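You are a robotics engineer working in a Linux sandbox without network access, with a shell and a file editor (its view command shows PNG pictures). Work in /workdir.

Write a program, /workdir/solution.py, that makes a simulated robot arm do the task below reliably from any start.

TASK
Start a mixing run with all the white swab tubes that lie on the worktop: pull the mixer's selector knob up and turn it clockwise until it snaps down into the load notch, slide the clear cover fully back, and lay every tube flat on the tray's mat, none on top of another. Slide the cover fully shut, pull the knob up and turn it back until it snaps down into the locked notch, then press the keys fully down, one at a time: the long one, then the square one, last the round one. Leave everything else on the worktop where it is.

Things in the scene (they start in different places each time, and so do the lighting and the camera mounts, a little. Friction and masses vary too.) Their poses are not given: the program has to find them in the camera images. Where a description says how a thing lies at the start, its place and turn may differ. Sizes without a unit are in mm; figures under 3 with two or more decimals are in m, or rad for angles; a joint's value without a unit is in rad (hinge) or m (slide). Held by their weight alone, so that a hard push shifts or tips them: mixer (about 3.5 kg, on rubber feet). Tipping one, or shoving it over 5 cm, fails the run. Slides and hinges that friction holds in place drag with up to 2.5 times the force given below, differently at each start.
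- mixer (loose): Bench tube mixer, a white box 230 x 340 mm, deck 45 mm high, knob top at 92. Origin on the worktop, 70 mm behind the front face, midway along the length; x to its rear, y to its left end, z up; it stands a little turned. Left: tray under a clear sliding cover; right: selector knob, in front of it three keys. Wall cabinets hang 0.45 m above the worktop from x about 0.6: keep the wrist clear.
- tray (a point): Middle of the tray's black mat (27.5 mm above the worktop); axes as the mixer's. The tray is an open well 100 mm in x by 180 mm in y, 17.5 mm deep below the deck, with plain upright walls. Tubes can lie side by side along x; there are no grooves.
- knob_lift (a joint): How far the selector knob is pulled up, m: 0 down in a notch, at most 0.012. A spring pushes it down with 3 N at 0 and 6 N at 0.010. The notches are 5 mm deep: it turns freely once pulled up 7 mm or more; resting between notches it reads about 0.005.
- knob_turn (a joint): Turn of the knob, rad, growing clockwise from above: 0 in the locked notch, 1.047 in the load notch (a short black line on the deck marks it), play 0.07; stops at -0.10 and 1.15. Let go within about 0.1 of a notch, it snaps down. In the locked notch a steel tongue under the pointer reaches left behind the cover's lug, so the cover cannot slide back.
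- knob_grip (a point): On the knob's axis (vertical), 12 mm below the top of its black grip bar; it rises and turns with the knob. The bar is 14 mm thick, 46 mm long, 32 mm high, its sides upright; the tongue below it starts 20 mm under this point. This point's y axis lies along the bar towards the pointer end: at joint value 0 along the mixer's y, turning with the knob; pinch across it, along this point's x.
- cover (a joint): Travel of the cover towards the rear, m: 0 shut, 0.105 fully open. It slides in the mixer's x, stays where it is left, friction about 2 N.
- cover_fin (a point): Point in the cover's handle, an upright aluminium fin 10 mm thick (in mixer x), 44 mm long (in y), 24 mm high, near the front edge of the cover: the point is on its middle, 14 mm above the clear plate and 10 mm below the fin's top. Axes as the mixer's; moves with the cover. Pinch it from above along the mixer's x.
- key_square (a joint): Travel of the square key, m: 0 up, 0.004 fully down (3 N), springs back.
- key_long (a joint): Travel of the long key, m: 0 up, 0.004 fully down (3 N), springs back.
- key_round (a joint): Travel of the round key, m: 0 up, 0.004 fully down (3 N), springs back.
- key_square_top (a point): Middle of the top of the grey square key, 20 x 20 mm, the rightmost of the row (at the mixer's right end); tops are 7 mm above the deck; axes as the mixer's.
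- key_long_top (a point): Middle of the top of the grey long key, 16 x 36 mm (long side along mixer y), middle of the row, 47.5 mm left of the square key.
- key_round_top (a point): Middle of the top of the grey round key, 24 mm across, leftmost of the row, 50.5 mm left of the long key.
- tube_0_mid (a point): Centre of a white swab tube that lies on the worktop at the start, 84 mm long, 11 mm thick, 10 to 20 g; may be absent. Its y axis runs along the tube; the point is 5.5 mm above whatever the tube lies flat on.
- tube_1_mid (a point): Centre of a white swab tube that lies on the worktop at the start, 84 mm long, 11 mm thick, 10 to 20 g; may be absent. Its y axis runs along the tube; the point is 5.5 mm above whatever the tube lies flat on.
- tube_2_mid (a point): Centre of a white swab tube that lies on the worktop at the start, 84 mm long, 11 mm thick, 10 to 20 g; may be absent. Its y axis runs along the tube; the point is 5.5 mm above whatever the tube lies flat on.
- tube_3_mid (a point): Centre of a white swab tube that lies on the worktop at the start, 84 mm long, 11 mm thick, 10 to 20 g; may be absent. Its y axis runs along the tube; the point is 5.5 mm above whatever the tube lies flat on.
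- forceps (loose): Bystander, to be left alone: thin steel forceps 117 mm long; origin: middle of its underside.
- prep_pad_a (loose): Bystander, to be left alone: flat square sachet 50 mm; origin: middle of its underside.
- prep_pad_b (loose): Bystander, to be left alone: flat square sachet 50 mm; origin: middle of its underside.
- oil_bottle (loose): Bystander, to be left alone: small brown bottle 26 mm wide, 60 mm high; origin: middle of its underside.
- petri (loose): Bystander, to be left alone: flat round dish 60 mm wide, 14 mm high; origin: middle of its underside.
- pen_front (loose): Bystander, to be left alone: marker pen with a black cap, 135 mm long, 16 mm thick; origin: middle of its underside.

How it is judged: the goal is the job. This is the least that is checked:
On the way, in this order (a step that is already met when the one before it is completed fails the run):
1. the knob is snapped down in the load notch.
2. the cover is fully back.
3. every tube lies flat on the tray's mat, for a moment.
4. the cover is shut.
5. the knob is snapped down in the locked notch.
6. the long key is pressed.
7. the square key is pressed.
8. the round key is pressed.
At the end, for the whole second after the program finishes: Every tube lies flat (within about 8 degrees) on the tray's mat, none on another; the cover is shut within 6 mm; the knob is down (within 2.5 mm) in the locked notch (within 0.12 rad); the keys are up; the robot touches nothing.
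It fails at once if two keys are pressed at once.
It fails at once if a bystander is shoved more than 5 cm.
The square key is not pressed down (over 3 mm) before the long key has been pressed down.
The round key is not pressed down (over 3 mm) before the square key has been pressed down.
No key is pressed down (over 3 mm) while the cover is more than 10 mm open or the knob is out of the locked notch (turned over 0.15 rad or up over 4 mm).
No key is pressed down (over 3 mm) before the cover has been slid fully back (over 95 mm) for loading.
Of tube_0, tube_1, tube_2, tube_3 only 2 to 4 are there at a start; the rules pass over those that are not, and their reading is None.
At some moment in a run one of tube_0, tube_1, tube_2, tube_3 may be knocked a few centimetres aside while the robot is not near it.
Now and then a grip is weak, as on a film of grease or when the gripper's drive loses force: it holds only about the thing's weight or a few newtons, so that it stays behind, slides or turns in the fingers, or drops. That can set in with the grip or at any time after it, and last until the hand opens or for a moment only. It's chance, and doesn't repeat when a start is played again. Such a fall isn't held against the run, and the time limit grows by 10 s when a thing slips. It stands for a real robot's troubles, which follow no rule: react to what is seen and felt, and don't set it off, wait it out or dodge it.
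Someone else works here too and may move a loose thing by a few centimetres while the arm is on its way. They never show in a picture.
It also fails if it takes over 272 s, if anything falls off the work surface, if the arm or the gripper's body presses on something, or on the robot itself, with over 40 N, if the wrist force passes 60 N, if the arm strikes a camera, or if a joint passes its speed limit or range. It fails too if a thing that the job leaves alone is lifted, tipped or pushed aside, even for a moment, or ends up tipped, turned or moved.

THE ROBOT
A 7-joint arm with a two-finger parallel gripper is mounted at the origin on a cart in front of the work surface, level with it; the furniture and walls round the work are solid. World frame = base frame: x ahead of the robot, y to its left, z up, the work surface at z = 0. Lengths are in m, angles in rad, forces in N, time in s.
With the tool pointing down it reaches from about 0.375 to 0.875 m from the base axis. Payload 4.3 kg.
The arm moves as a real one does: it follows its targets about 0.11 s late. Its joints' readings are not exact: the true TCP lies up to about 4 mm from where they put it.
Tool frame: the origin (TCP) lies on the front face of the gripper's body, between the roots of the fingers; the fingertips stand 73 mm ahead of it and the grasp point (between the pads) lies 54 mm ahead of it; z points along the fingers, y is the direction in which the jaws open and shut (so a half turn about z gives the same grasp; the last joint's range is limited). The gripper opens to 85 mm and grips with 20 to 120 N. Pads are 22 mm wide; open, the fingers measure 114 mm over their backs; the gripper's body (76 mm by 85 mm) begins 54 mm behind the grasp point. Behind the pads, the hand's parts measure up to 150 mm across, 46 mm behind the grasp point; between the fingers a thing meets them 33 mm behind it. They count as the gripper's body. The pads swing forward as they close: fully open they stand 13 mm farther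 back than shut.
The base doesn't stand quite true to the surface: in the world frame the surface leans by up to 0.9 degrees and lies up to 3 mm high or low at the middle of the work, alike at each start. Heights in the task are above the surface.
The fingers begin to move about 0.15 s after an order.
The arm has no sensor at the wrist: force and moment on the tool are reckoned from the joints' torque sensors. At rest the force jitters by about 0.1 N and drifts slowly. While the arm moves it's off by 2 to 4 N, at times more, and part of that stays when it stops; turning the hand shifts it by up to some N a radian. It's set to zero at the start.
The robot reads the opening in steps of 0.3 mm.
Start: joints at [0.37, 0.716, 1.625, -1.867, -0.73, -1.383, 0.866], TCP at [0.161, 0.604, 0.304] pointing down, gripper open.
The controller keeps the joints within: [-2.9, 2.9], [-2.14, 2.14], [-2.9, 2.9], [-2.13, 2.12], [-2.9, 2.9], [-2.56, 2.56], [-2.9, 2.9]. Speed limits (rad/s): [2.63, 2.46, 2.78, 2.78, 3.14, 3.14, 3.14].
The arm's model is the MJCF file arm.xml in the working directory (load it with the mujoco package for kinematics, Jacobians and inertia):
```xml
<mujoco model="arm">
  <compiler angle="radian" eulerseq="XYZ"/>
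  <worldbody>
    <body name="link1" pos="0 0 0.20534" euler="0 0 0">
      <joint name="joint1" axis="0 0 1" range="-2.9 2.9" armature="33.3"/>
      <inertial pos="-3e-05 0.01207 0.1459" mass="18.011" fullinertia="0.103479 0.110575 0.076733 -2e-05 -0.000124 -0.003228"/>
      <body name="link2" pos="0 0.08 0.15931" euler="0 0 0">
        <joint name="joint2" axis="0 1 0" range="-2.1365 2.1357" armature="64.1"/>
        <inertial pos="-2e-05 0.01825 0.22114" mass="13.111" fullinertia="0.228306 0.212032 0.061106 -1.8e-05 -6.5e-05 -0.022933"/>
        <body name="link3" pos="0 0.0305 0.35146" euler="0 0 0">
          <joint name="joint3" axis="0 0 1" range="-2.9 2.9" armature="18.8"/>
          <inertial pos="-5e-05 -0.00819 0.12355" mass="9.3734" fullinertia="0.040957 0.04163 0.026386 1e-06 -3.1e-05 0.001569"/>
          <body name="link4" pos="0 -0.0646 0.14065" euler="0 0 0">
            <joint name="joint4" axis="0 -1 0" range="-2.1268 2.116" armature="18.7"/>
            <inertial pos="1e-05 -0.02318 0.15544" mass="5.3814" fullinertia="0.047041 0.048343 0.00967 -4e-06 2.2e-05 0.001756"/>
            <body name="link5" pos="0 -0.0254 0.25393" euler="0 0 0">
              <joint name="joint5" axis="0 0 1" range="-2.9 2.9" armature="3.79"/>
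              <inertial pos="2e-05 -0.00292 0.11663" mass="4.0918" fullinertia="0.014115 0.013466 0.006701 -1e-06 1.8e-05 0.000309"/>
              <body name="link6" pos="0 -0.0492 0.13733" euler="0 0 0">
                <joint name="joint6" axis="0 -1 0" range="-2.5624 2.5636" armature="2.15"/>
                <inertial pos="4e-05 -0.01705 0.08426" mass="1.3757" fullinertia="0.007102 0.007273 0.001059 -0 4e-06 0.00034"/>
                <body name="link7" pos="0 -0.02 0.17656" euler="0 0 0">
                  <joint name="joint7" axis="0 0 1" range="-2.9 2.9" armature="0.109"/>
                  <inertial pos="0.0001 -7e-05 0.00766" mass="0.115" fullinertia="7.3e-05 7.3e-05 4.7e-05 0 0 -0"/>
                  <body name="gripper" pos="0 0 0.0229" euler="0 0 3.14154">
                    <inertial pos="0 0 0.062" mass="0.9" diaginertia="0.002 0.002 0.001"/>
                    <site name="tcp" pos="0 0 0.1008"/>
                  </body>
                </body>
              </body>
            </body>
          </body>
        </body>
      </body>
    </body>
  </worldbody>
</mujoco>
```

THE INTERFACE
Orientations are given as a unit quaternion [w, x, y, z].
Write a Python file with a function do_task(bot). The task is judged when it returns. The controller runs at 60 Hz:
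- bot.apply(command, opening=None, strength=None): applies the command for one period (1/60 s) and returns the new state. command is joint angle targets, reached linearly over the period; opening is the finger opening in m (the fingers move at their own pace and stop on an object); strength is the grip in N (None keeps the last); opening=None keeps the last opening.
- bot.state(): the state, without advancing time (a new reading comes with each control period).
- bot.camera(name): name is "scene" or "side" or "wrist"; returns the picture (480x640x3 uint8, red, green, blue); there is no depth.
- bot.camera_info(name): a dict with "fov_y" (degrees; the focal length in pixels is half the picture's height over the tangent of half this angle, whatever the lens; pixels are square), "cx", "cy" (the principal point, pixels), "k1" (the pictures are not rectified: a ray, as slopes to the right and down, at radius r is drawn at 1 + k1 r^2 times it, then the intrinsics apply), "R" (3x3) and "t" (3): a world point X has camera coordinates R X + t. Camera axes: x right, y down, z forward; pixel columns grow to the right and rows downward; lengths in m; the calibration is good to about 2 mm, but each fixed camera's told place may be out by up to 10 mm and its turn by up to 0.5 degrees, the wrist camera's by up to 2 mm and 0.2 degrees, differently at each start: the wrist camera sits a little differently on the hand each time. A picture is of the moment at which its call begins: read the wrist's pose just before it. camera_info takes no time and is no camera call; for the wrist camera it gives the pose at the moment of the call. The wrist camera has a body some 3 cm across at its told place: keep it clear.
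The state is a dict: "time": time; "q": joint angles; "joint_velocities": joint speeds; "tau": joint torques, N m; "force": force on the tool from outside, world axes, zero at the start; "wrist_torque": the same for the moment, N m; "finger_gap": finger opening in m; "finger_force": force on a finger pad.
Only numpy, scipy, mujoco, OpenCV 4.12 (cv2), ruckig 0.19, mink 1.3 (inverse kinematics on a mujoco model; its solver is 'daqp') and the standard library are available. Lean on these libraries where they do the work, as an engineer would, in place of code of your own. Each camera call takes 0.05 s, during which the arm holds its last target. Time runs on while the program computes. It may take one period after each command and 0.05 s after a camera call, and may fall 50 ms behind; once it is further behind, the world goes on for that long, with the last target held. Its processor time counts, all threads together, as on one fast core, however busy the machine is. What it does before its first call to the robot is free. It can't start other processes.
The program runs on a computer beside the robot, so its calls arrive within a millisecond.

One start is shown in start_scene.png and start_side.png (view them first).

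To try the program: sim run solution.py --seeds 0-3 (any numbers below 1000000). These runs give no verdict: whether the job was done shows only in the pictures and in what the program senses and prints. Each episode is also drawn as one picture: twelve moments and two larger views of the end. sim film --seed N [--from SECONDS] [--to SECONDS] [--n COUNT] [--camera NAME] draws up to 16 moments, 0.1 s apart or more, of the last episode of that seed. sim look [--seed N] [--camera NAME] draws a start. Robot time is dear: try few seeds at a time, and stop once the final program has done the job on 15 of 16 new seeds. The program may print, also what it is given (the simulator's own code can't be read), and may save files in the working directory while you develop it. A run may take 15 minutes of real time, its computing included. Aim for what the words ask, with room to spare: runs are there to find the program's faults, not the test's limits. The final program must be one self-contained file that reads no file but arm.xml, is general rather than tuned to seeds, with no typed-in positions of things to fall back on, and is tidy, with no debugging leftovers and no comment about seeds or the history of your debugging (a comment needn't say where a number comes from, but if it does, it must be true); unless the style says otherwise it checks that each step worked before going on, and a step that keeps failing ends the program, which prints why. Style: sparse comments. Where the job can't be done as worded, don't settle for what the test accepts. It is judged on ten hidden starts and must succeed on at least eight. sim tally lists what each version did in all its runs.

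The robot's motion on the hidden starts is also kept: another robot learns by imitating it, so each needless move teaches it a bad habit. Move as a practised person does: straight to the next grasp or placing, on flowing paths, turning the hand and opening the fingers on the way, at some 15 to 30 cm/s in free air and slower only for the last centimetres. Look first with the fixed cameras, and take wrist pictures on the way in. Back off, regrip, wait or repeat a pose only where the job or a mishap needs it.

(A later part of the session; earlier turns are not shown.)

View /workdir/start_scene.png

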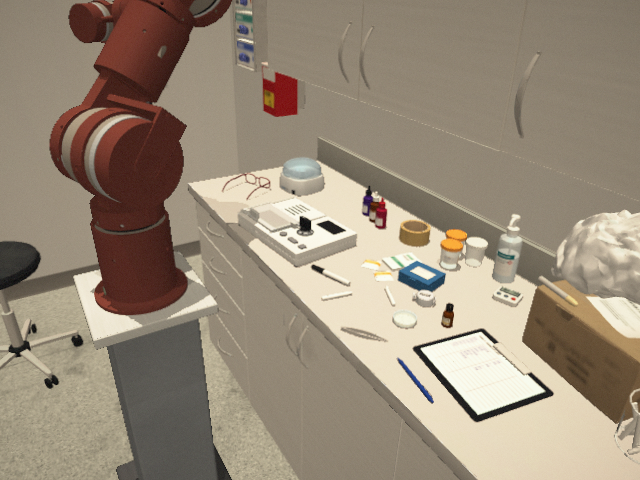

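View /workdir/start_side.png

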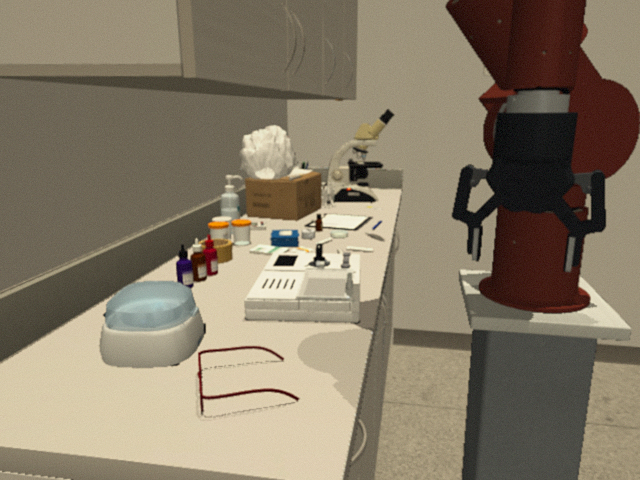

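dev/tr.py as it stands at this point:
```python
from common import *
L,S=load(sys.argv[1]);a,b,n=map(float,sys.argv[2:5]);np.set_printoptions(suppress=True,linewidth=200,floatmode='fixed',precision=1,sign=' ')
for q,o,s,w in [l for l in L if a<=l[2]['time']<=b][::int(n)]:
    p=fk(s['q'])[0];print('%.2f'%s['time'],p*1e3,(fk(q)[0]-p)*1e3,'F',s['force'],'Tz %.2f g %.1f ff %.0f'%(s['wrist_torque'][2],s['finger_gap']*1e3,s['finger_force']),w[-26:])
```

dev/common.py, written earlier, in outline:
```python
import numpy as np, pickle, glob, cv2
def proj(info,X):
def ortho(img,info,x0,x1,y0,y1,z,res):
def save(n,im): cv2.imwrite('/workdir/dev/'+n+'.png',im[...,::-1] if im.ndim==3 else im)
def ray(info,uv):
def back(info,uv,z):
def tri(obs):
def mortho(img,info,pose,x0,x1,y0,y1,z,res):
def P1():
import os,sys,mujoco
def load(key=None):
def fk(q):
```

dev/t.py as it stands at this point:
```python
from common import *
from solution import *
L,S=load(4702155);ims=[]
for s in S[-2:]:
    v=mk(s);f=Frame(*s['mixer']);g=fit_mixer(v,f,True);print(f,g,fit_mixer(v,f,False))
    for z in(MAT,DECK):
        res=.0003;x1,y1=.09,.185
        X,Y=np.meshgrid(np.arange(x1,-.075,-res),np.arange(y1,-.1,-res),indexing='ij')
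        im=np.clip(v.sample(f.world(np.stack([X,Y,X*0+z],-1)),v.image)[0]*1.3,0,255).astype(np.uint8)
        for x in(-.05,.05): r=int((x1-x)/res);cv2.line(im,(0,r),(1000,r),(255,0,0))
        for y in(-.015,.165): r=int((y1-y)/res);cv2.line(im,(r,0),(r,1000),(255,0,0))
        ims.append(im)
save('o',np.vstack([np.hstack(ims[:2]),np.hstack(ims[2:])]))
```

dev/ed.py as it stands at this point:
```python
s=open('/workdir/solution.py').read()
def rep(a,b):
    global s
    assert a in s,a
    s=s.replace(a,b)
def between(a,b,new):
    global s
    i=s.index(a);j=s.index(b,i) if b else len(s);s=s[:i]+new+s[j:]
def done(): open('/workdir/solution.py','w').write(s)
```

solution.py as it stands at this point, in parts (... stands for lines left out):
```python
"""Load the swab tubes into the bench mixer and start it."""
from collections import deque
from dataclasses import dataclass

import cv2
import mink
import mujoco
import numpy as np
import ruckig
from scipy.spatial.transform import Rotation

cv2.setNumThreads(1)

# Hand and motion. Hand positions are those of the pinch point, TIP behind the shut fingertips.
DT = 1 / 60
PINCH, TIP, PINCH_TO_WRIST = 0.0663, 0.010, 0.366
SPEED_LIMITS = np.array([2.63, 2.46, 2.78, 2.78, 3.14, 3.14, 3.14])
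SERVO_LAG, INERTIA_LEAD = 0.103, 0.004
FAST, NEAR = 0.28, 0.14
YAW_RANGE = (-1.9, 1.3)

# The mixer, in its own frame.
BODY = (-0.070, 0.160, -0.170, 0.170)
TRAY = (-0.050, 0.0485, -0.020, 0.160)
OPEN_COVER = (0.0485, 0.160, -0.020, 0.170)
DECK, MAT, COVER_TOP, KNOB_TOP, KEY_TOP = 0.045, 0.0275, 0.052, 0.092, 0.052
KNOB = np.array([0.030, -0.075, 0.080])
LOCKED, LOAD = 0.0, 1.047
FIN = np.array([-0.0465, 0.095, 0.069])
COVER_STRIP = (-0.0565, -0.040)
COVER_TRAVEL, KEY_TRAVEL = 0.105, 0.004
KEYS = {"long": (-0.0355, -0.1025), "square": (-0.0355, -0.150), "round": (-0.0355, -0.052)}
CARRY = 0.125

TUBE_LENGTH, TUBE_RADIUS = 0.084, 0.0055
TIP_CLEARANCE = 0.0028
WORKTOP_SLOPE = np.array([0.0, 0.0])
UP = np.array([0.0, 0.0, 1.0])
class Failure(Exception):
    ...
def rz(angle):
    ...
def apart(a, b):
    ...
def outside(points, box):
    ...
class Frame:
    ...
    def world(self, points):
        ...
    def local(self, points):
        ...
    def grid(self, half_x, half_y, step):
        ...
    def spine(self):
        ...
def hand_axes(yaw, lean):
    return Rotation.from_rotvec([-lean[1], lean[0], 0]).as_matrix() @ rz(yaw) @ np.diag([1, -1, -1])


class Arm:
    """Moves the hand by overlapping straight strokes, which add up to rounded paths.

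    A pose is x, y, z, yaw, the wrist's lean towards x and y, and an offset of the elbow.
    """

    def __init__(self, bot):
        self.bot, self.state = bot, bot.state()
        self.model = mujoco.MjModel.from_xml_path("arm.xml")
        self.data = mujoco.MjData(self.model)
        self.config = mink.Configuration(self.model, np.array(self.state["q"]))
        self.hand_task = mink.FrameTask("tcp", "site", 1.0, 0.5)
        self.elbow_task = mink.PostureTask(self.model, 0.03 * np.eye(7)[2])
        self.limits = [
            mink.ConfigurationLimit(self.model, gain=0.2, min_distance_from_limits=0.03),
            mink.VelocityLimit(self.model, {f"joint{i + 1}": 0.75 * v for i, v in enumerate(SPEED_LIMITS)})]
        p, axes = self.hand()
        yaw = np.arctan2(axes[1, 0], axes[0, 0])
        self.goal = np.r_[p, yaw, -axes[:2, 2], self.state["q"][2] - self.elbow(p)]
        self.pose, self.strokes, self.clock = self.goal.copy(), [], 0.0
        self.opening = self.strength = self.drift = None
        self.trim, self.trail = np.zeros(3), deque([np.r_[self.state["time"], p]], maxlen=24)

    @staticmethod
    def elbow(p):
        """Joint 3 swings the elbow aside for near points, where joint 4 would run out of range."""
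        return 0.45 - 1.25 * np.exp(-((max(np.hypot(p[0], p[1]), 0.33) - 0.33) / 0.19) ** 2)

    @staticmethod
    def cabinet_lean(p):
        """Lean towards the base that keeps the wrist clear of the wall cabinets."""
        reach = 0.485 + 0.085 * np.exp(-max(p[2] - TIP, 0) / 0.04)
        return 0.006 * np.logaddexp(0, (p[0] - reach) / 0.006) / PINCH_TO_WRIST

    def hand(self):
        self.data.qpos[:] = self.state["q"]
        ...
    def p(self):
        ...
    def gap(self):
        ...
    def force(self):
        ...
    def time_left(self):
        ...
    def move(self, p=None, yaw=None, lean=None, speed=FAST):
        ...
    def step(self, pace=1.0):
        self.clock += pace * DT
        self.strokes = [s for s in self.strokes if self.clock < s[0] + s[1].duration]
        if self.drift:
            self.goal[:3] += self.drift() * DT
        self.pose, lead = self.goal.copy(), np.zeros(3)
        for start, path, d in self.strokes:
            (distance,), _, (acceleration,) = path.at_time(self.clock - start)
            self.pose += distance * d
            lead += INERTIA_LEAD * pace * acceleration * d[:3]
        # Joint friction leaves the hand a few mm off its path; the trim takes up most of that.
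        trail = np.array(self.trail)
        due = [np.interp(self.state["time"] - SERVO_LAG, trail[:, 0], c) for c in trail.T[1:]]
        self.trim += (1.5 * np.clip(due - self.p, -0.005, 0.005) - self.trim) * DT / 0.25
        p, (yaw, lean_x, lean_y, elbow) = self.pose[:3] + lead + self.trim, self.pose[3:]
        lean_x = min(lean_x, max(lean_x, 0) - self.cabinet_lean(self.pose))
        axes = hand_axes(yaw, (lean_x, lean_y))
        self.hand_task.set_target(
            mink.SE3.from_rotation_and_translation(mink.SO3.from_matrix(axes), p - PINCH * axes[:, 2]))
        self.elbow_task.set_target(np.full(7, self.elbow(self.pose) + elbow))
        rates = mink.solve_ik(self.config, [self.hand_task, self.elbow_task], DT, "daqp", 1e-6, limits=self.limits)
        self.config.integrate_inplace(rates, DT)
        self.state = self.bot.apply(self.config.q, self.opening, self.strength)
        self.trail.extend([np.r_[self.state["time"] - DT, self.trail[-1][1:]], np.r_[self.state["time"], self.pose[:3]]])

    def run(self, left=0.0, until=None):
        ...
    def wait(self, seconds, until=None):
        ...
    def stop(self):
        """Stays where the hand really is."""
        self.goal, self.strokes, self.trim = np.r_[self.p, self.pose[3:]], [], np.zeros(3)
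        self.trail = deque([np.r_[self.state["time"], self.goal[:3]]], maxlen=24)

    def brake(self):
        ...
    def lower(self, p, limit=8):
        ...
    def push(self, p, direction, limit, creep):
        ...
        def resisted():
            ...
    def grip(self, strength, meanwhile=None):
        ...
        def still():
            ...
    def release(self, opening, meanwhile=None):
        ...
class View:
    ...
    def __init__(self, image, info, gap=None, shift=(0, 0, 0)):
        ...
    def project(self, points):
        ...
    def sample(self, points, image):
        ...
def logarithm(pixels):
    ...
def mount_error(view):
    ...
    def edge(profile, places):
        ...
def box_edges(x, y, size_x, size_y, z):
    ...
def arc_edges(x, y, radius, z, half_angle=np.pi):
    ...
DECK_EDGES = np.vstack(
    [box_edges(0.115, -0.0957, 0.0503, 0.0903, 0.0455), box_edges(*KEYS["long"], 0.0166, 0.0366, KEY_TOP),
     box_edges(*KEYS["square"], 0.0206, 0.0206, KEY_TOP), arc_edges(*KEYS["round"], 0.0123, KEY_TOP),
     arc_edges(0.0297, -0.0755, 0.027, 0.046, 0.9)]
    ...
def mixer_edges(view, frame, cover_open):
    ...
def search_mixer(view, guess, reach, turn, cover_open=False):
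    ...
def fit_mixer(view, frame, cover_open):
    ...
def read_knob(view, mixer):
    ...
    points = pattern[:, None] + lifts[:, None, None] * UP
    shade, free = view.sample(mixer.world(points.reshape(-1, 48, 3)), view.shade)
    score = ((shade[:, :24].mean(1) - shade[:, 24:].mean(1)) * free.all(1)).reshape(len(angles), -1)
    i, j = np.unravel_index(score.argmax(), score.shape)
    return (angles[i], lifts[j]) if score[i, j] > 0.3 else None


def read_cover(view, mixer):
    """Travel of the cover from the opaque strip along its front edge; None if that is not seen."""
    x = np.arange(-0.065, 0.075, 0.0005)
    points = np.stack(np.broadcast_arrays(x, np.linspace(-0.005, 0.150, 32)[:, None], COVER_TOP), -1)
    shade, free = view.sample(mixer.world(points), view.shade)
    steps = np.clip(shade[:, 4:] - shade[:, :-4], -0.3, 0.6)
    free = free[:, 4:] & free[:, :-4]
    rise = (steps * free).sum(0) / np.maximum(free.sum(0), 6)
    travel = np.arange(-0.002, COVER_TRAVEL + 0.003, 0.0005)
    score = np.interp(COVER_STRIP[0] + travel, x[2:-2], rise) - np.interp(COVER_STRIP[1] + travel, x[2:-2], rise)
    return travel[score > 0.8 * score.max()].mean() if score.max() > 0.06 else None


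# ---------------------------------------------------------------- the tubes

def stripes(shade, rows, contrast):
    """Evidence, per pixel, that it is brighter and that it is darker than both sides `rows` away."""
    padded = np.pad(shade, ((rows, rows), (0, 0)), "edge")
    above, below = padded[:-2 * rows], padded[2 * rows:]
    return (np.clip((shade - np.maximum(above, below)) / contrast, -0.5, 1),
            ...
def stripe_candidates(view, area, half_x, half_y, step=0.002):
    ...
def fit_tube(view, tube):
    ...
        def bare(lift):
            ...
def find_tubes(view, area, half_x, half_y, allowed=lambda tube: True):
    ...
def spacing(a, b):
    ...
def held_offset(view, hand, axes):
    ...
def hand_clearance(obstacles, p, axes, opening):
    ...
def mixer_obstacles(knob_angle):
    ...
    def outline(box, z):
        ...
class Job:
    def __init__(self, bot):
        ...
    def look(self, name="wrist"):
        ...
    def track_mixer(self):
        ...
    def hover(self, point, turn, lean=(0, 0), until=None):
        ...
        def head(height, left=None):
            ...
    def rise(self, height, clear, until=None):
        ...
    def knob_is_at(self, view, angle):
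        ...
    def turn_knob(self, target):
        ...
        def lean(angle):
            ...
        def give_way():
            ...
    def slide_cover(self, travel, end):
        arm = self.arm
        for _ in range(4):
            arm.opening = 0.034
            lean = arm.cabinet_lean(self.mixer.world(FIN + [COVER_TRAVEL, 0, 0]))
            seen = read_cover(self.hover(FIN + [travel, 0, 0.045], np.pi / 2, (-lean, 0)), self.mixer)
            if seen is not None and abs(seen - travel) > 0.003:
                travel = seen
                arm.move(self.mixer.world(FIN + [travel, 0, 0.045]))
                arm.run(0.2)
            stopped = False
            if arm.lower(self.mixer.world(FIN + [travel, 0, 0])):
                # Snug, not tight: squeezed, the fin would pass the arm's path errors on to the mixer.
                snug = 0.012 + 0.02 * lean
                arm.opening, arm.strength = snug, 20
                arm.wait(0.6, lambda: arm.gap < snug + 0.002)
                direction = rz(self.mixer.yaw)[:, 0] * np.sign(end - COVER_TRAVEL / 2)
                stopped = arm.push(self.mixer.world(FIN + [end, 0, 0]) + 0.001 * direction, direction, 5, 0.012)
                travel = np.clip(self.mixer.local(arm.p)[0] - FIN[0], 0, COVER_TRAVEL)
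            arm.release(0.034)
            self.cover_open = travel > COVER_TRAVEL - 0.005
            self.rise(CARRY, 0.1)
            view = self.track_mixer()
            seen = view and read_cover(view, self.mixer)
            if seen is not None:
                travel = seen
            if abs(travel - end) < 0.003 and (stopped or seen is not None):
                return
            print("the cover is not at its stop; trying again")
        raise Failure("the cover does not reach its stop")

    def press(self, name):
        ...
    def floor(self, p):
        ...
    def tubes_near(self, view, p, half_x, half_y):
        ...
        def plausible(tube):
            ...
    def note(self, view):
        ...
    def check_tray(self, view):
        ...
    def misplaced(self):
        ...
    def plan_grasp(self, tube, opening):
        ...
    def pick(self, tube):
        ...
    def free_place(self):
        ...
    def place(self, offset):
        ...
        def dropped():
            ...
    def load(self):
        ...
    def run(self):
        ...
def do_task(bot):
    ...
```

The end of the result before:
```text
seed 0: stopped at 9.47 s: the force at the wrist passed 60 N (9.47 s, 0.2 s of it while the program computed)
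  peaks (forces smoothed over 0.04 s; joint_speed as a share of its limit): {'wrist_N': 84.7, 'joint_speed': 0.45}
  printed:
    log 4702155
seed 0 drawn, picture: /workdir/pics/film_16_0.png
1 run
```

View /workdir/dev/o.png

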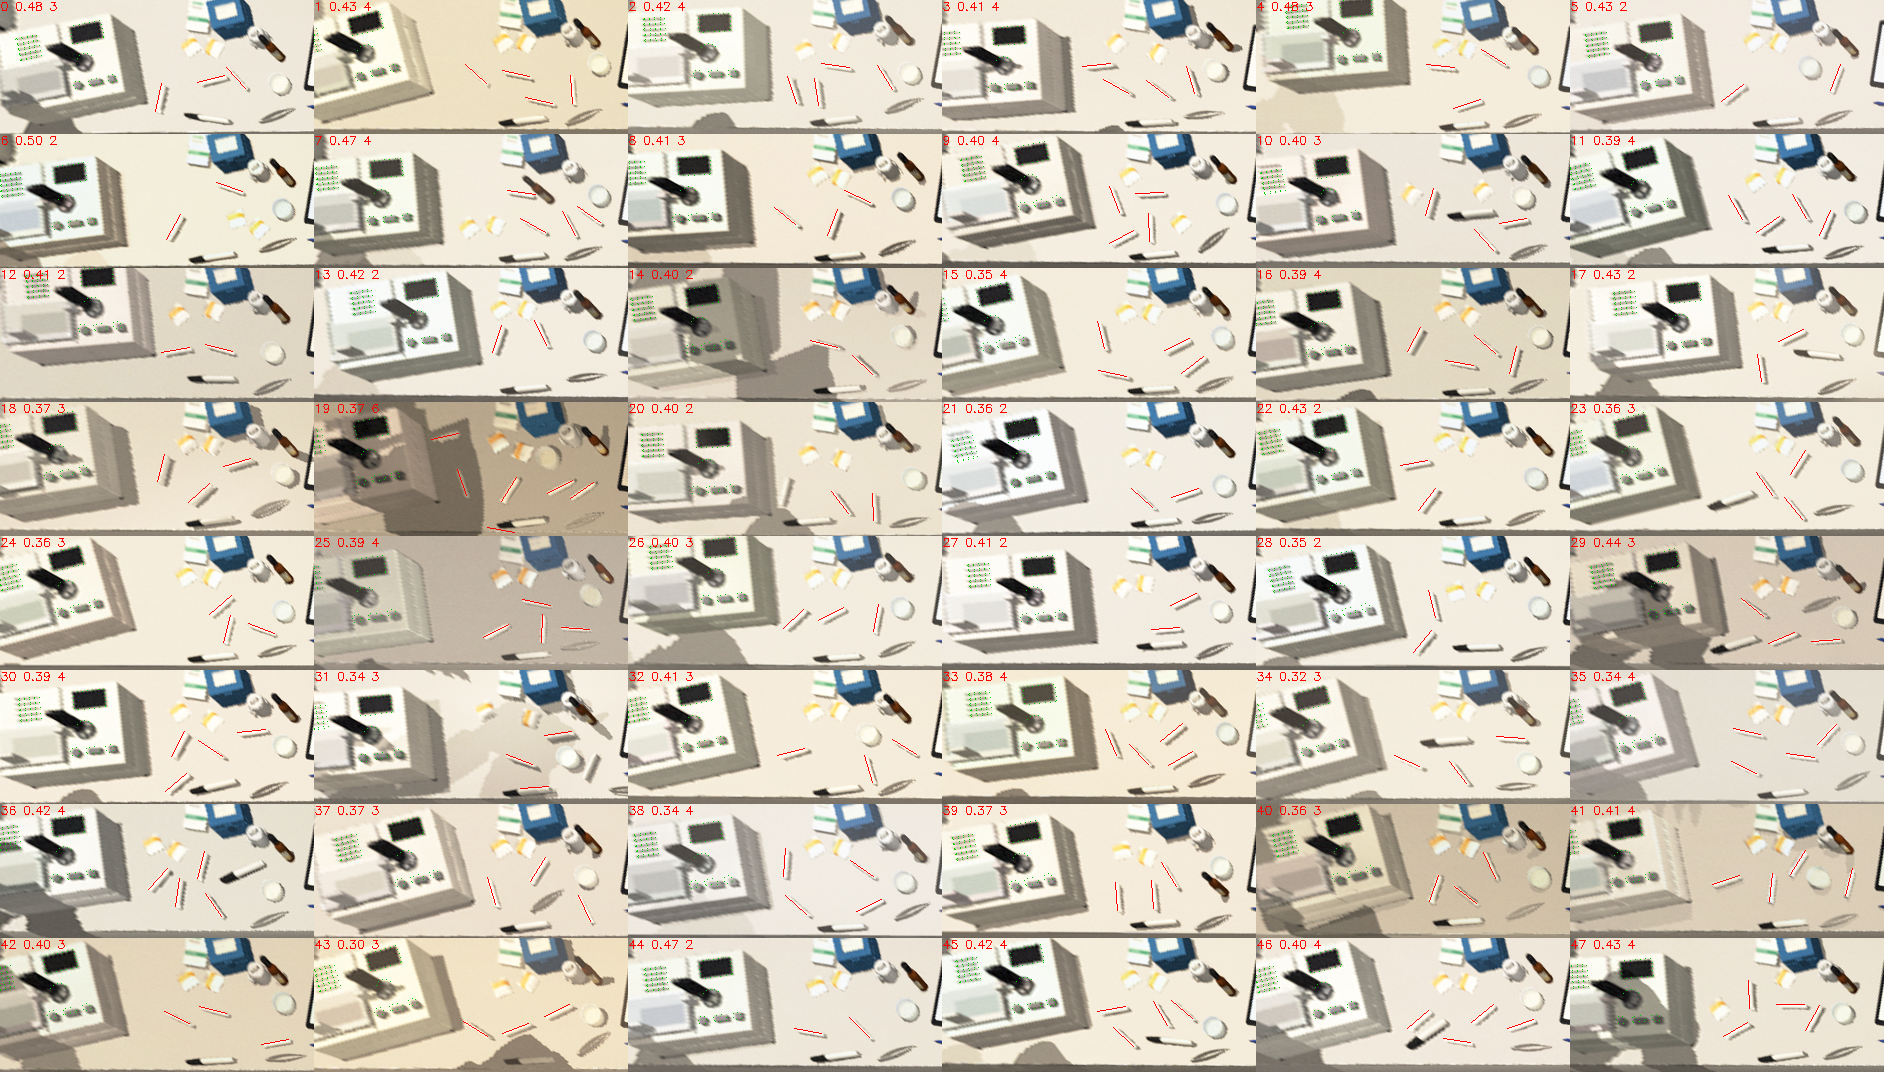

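```bash
cd /workdir/dev; python tr.py 4702155 3 10 7; cat > t.py <<'E'
from common import *
from solution import *
L,S=load(4702155)
for s in S[2:]:
    v=mk(s);f=Frame(*s['mixer']);g=fit_mixer(v,f,False) or f;print(s['s']['time'],g,read_cover(v,g),read_knob(v,g))
for w,i in zip(P1(),pickle.load(open('init.pkl','rb'))):
  for s in w[1:6]:
    v=View(s['img'],s['info'],s['s']['finger_gap']);g=fit_mixer(v,Frame(np.r_[i[:2],0],i[2]),False)
    if g:print(read_cover(v,g),read_knob(v,g))
E
python t.py
```

```text
3.00 [ 494.0   86.1  133.8] [ 14.4 -22.2  -4.9] F [-1.9  1.6 -1.0] Tz -0.05 g 39.9 ff 0 turn_knob/hover/head
3.12 [ 506.2   58.9  129.0] [  8.8 -11.5  -3.1] F [-1.0  1.0 -1.2] Tz -0.05 g 39.9 ff 0 turn_knob/hover/head
3.28 [ 513.5   38.8  124.9] [ 5.6  1.5 -0.8] F [-2.3  0.7  0.5] Tz -0.02 g 39.9 ff 0 turn_knob/lower
3.40 [ 516.0   37.4  124.6] [ 4.5  2.3 -3.9] F [-3.7  0.3  0.5] Tz 0.04 g 39.9 ff 0 turn_knob/lower
3.52 [ 519.5   41.0  121.8] [ 0.9 -3.1 -8.5] F [-4.4  1.0  1.3] Tz 0.07 g 39.9 ff 0 turn_knob/lower
3.63 [ 521.4   39.4  113.4] [ -2.8  -3.5 -10.7] F [-2.7  0.1  0.3] Tz 0.04 g 39.9 ff 0 turn_knob/lower
3.75 [ 522.4   37.4  101.7] [-5.7 -1.4 -9.8] F [-2.5  1.2 -0.8] Tz 0.01 g 39.9 ff 0 turn_knob/lower
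3.87 [ 519.6   36.5   89.9] [-3.7  0.4 -6.2] F [-2.5 -0.1  0.3] Tz 0.06 g 39.9 ff 0 turn_knob/lower
3.98 [ 516.3   35.9   81.4] [ 1.1  2.0 -1.2] F [-2.8  0.7  0.6] Tz -0.01 g 39.9 ff 0 turn_knob/lower
4.10 [ 515.3   36.8   78.4] [ 4.2  1.7  1.5] F [-2.7  1.1  0.7] Tz 0.00 g 39.9 ff 0 turn_knob/grip/wait
4.22 [ 516.6   37.9   78.5] [ 4.5  0.3  2.0] F [-2.7  1.2  0.1] Tz 0.00 g 31.6 ff 0 turn_knob/grip/wait
4.33 [ 520.5   38.6   80.2] [-0.5 -1.1  0.1] F [-24.8  -3.5  -3.4] Tz 0.08 g 14.5 ff 23 turn_knob/grip/wait
4.45 [ 520.8   38.7   80.4] [-2.5 -1.8 -0.2] F [ 1.6  1.3 -5.4] Tz -0.01 g 13.8 ff 30 turn_knob
4.57 [ 520.7   38.8   80.5] [-3.5 -2.3  1.6] F [ 2.7 -0.4 -6.2] Tz -0.02 g 13.8 ff 29 turn_knob
4.68 [ 520.4   38.8   82.0] [-3.7 -2.7  3.3] F [ 5.7 -0.3 -7.0] Tz -0.06 g 13.8 ff 29 turn_knob
4.80 [ 520.6   38.9   85.3] [-4.3 -3.0  3.4] F [ 1.8 -1.8 -8.3] Tz -0.05 g 13.8 ff 31 turn_knob
4.92 [ 520.3   38.9   89.3] [-3.9 -3.2  1.7] F [ 6.3 -2.5 -9.4] Tz -0.10 g 13.8 ff 30 turn_knob
5.03 [ 520.3   38.9   91.8] [-4.0 -3.4 -1.5] F [  4.2  -2.7 -10.2] Tz -0.08 g 13.8 ff 31 turn_knob
5.15 [ 520.4   38.8   91.9] [-4.0 -3.3 -2.7] F [  3.5  -1.5 -10.3] Tz 0.00 g 13.8 ff 31 turn_knob
5.27 [ 520.0   38.4   91.7] [-3.5 -2.8 -3.2] F [ 6.0  4.3 -9.0] Tz 0.08 g 13.8 ff 30 turn_knob
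5.38 [ 519.1   36.9   91.1] [-2.2 -0.5 -2.8] F [ 4.0 10.5 -7.8] Tz 0.07 g 13.8 ff 30 turn_knob
5.50 [ 519.0   36.7   90.7] [-1.4  0.8 -2.2] F [ 3.6  4.0 -8.4] Tz 0.08 g 13.8 ff 29 turn_knob
5.62 [ 519.4   37.4   90.8] [-1.6  0.5 -2.0] F [-0.8 -8.8 -7.7] Tz -0.03 g 13.8 ff 29 turn_knob
5.73 [ 519.4   37.4   91.0] [-1.5  0.5 -2.1] F [ 4.3 -9.3 -7.2] Tz -0.08 g 13.8 ff 29 turn_knob
5.85 [ 519.5   37.3   91.2] [-1.6  0.6 -2.4] F [ 5.3 -6.8 -8.6] Tz -0.11 g 13.5 ff 29 turn_knob
5.97 [ 519.6   37.2   91.2] [-1.7  0.6 -2.5] F [ 5.9 -8.8 -7.9] Tz -0.07 g 13.5 ff 29 turn_knob
6.08 [ 519.6   37.1   91.0] [-1.8  0.6 -2.4] F [ 6.7 -6.5 -9.3] Tz -0.10 g 13.5 ff 29 turn_knob
6.20 [ 519.6   37.0   91.0] [-1.7  0.6 -2.3] F [ 8.5 -6.9 -8.4] Tz -0.12 g 13.5 ff 30 turn_knob
6.32 [ 519.7   36.9   91.1] [-1.7  0.7 -2.4] F [ 7.8 -5.0 -8.7] Tz -0.08 g 13.5 ff 30 turn_knob
6.43 [ 519.7   36.7   91.1] [-1.6  0.9 -3.6] F [ 6.9 -2.5 -8.1] Tz -0.08 g 13.5 ff 31 turn_knob
6.55 [ 519.7   36.6   90.0] [-1.5  1.2 -2.9] F [ 6.7  0.7 -7.1] Tz -0.04 g 13.5 ff 32 turn_knob/release
6.67 [ 519.4   36.6   88.2] [-1.0  1.3 -2.1] F [13.9  0.2 -6.3] Tz -0.05 g 13.5 ff 31 turn_knob/release/wait
6.78 [ 518.8   36.7   87.0] [-0.1  1.3 -0.0] F [ 2.6 -0.4  0.2] Tz -0.10 g 27.0 ff 0 turn_knob/rise
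6.90 [ 518.7   36.8   86.8] [ 0.5  1.2  4.3] F [ 2.4 -0.5  0.3] Tz -0.10 g 39.9 ff 0 turn_knob/rise
7.02 [ 517.4   36.4   88.9] [ 2.3  1.6  9.8] F [ 2.4 -0.8 -2.4] Tz -0.09 g 39.9 ff 0 turn_knob/rise
7.13 [ 517.4   36.8   97.5] [  3.2   1.3  12.0] F [ 1.7 -0.2 -2.0] Tz -0.07 g 39.9 ff 0 turn_knob/rise
7.30 [ 519.1   37.7  114.1] [ 1.1  1.0  4.3] F [ 2.9 -2.0 -2.4] Tz -0.13 g 39.9 ff 0 slide_cover/hover/head
7.42 [ 520.0   39.2  120.5] [-3.0  2.9  1.7] F [ 2.7 -2.9 -2.4] Tz -0.10 g 34.8 ff 0 slide_cover/hover/head
7.53 [ 516.6   44.3  123.0] [-5.3  6.4  1.6] F [ 5.0 -2.2 -1.2] Tz -0.20 g 34.1 ff 0 slide_cover/hover/head
7.65 [ 510.4   54.0  125.1] [-7.4 12.6 -0.2] F [ 4.1 -2.4 -1.2] Tz -0.14 g 34.1 ff 0 slide_cover/hover/head
7.77 [ 503.5   69.9  127.3] [-12.8  19.7  -3.4] F [ 3.6 -1.7 -1.3] Tz -0.13 g 34.1 ff 0 slide_cover/hover/head
7.88 [ 494.1   94.5  128.1] [-19.2  21.9  -5.8] F [ 2.1 -1.7  0.4] Tz -0.03 g 34.1 ff 0 slide_cover/hover/head
8.00 [ 476.9  122.4  126.0] [-17.4  20.1  -4.3] F [ 0.6 -0.7  0.2] Tz 0.01 g 34.1 ff 0 slide_cover/hover/head
8.12 [ 459.4  149.0  124.6] [-10.8  16.3  -2.2] F [-0.1 -0.6 -0.8] Tz 0.02 g 34.1 ff 0 slide_cover/hover/head
8.23 [ 448.1  172.3  125.4] [-7.4 10.7 -3.3] F [-2.1 -1.5  0.4] Tz 0.09 g 34.1 ff 0 slide_cover/hover/head
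8.35 [ 441.3  190.2  125.3] [-6.5  3.4 -5.8] F [-1.9 -1.5  0.6] Tz 0.09 g 34.1 ff 0 slide_cover/hover/head
8.52 [ 434.5  202.6  120.8] [-3.2 -4.9 -5.0] F [-1.3  0.1  0.3] Tz 0.04 g 34.1 ff 0 slide_cover
8.63 [ 431.2  200.7  116.3] [ 2.6 -1.4 -3.1] F [-2.0  0.2 -0.1] Tz -0.01 g 34.1 ff 0 slide_cover
8.75 [ 431.1  198.1  112.7] [ 7.8  3.4 -0.0] F [-2.2  1.4 -0.1] Tz -0.04 g 34.1 ff 0 slide_cover
8.87 [ 436.3  197.4  110.6] [ 9.6  7.2  3.5] F [-3.7  0.2 -0.5] Tz -0.00 g 34.1 ff 0 slide_cover
8.98 [ 445.7  204.0  111.0] [ 3.8  1.0  2.8] F [-3.5 -1.0 -0.3] Tz 0.08 g 34.1 ff 0 slide_cover/lower
9.10 [ 449.9  206.2  112.0] [-0.1 -4.0 -2.7] F [-4.6 -0.5 -1.0] Tz 0.09 g 34.1 ff 0 slide_cover/lower
9.22 [ 452.9  204.0  111.1] [ -4.6  -2.9 -12.3] F [-4.3 -0.5  0.8] Tz 0.06 g 34.1 ff 0 slide_cover/lower
9.33 [ 453.8  202.7  101.3] [ -8.1  -1.6 -16.5] F [-1.4  0.9  2.1] Tz 0.01 g 34.1 ff 0 slide_cover/lower
9.45 [ 446.9  199.8   83.6] [-1.0  2.6 -8.7] F [-1.4 12.0 68.1] Tz 0.01 g 34.1 ff 34 slide_cover/lower
2.5333 Frame(p=array([0.49604999, 0.12800083, 0.        ]), yaw=np.float64(0.05)) 0.09600000000000002 None
3.1833 Frame(p=array([ 4.84310117e-01,  1.10633194e-01, -4.27135090e-04]), yaw=np.float64(0.058731925624868855)) 0.005000000000000001 (np.float64(-1.1102230246251565e-16), np.float64(0.0))
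7.1667 Frame(p=array([4.84780545e-01, 1.09345203e-01, 1.06016170e-04]), yaw=np.float64(0.06159480634247742)) 0.017750000000000002 (np.float64(1.0599999999999994), np.float64(-0.001))
8.45 Frame(p=array([ 0.48394198,  0.10956399, -0.00054607]), yaw=np.float64(0.06152713712050144)) 0.01725 None
0.0022500000000000003 None
0.015000000000000001 (np.float64(0.03999999999999987), np.float64(0.001))
0.015666666666666666 None
0.0175 None
0.0175 None
0.00575 None
0.016125 (np.float64(-1.1102230246251565e-16), np.float64(0.0))
0.01675 (np.float64(-0.04000000000000009), np.float64(-0.001))
0.01725 None
0.01675 (np.float64(-0.06000000000000008), np.float64(0.001))
0.00175 None
0.00175 None
0.0015 None
0.002 None
```

```bash
cd /workdir/dev; python - <<'E' && ./go 0 dev/touch.py
from ed import *
rep("SERVO_LAG, INERTIA_LEAD = 0.103, 0.004","INERTIA_LEAD = 0.004\nFRICTION_LEAD = np.array([3.2, 2.6, 2.2, 3.4, 2.4, 3.2, 1.2]) * 1e-3")
rep("from collections import deque\n","")
between("        self.trim, self.trail =","\n\n    @staticmethod","        self.friction = np.zeros(7)")
between("        # Joint friction leaves","        lean_x = min","        p, (yaw, lean_x, lean_y, elbow) = self.pose[:3] + lead, self.pose[3:]\n")
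between("        self.state = self.bot.apply(","\n    def run(","""        # The joints trail their targets by their friction, so the targets lead by as much.
        self.friction += (np.sign(rates) - self.friction) * (1 - np.exp(-abs(rates) * DT / 0.0005))
        self.state = self.bot.apply(self.config.q + FRICTION_LEAD * self.friction, self.opening, self.strength)
""")
between("        self.goal, self.strokes, self.trim","\n\n    def brake","        self.goal, self.strokes = np.r_[self.p, self.pose[3:]], []")
between("def read_cover","# ---------------------------------------------------------------- the tubes",'''def read_cover(view, mixer):
    """Travel of the cover from where the black mat ends; None if no mat shows."""
    x = np.arange(TRAY[0], 0.060, 0.0005)
    points = np.stack(np.broadcast_arrays(x, np.linspace(-0.005, 0.150, 32)[:, None], COVER_TOP), -1)
    shade, free = view.sample(mixer.world(points), view.shade)
    black = shade < np.percentile(shade[free], 90) - 0.9 if free.any() else free
    edges = free[:, 6:] & free[:, :-6] & black[:, :-6] & (shade[:, 6:] - shade[:, :-6] > 0.6)
    votes = edges.sum(0)
    return x[3:-3][votes > 0.8 * votes.max()].mean() - COVER_FRONT if votes.max() > 8 else None


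''')
rep("COVER_STRIP = (-0.0565, -0.040)","COVER_FRONT = -0.0565")
rep("if abs(travel - end) < 0.003 and (stopped or seen is not None):","if abs(travel - end) < 0.003 and (stopped or seen is not None):")
done()
E
cat > err.py <<'E'
from common import *
L,S=load(sys.argv[1]);t=np.array([l[2]['time'] for l in L]);P=np.array([fk(l[2]['q'])[0] for l in L]);C=np.array([fk(l[0])[0] for l in L]);F=np.array([l[2]['force'] for l in L]);G=np.array([l[2]['finger_gap'] for l in L])
a,b=(map(float,sys.argv[2:4]) if len(sys.argv)>2 else (0,t[-1]));im=np.full((1000,1900,3),255,np.uint8);x=(t-a)/(b-a)*1900
V=np.linalg.norm(np.gradient(P,t,axis=0),axis=1)
def pl(y,c): cv2.polylines(im,[np.c_[x,y].astype(np.int32)],0,c)
for y in(0,.1,.2,.3):pl(t*0+280-y*800,(220,220,220))
pl(280-V*800,(0,0,0));pl(280-G*2000,(255,150,0))
for y in(-20,-10,0,10,20):pl(t*0+800-y*6,(220,220,220))
for i,c in enumerate([(255,0,0),(0,160,0),(0,0,255)]): pl(800-F[:,i]*6,c);pl(500-(P[:,i]-[.48,0,.06][i])*[1500,400,2000][i],c)
for k in range(int(a),int(b)+1,1+int(b-a)//40): cv2.putText(im,str(k),(int((k-a)/(b-a)*1900),990),0,.4,(0,0,0))
for s in S: cv2.circle(im,(int((s['s']['time']-a)/(b-a)*1900),290),3,(0,0,0),-1)
save('o',im)
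E
python err.py 4702155
```

View /workdir/dev/o.png

```text
seed 0: stopped at 65.18 s: the arm or the gripper's body pressed on something with over 40 N (arm wrist1 on wall_cabinet_c24) (65.18 s, 0.2 s of it while the program computed)
  peaks (forces smoothed over 0.04 s; joint_speed as a share of its limit): {'wrist_N': 45.61, 'joint_speed': 0.45}; upsets: ['tube_0 knocked at 47.9 s']
  printed:
    log 4702155
    10.4 the cover is not at its stop; trying again
    12.8 the cover is not at its stop; trying again
    22.1 touch [ 0.4496 -0.1502  0.0098] rel -1.5 mixer [0.4825 0.1118 0.0013]
    25.3 held 0.0015000000000000221 0.0
    27.3 tray [([-0.003, 0.131], 0.01)]
    33.1 touch [ 0.4415 -0.222   0.0102] rel -1.0 mixer [0.4826 0.1111 0.0012]
    36.4 held -0.0007499999999999798 0.0
    38.4 tray [([-0.005, 0.1], 0.0), ([-0.004, 0.131], 0.02)]
    43.5 touch [ 0.5182 -0.2704  0.01  ] rel -0.0 mixer [4.828e-01 1.112e-01 1.000e-04]
    47.0 held -0.0004999999999999796 0.0
    49.0 tray [([-0.006, 0.066], 0.0), ([0.001, 0.131], -0.01), ([-0.005, 0.099], 0.08)]
    51.9 no tube here after all
    57.0 touch [ 0.4217 -0.4006  0.0113] rel 1.0 mixer [4.832e-01 1.113e-01 3.000e-04]
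    60.8 held 0.0075000000000000205 0.0
    62.8 tray [([-0.007, 0.032], -0.0), ([-0.005, 0.101], -0.02), ([-0.003, 0.132], -0.01), ([-0.0, 0.066], 0.01)]
seed 0 drawn, picture: /workdir/pics/film_17_0.png
1 run
```

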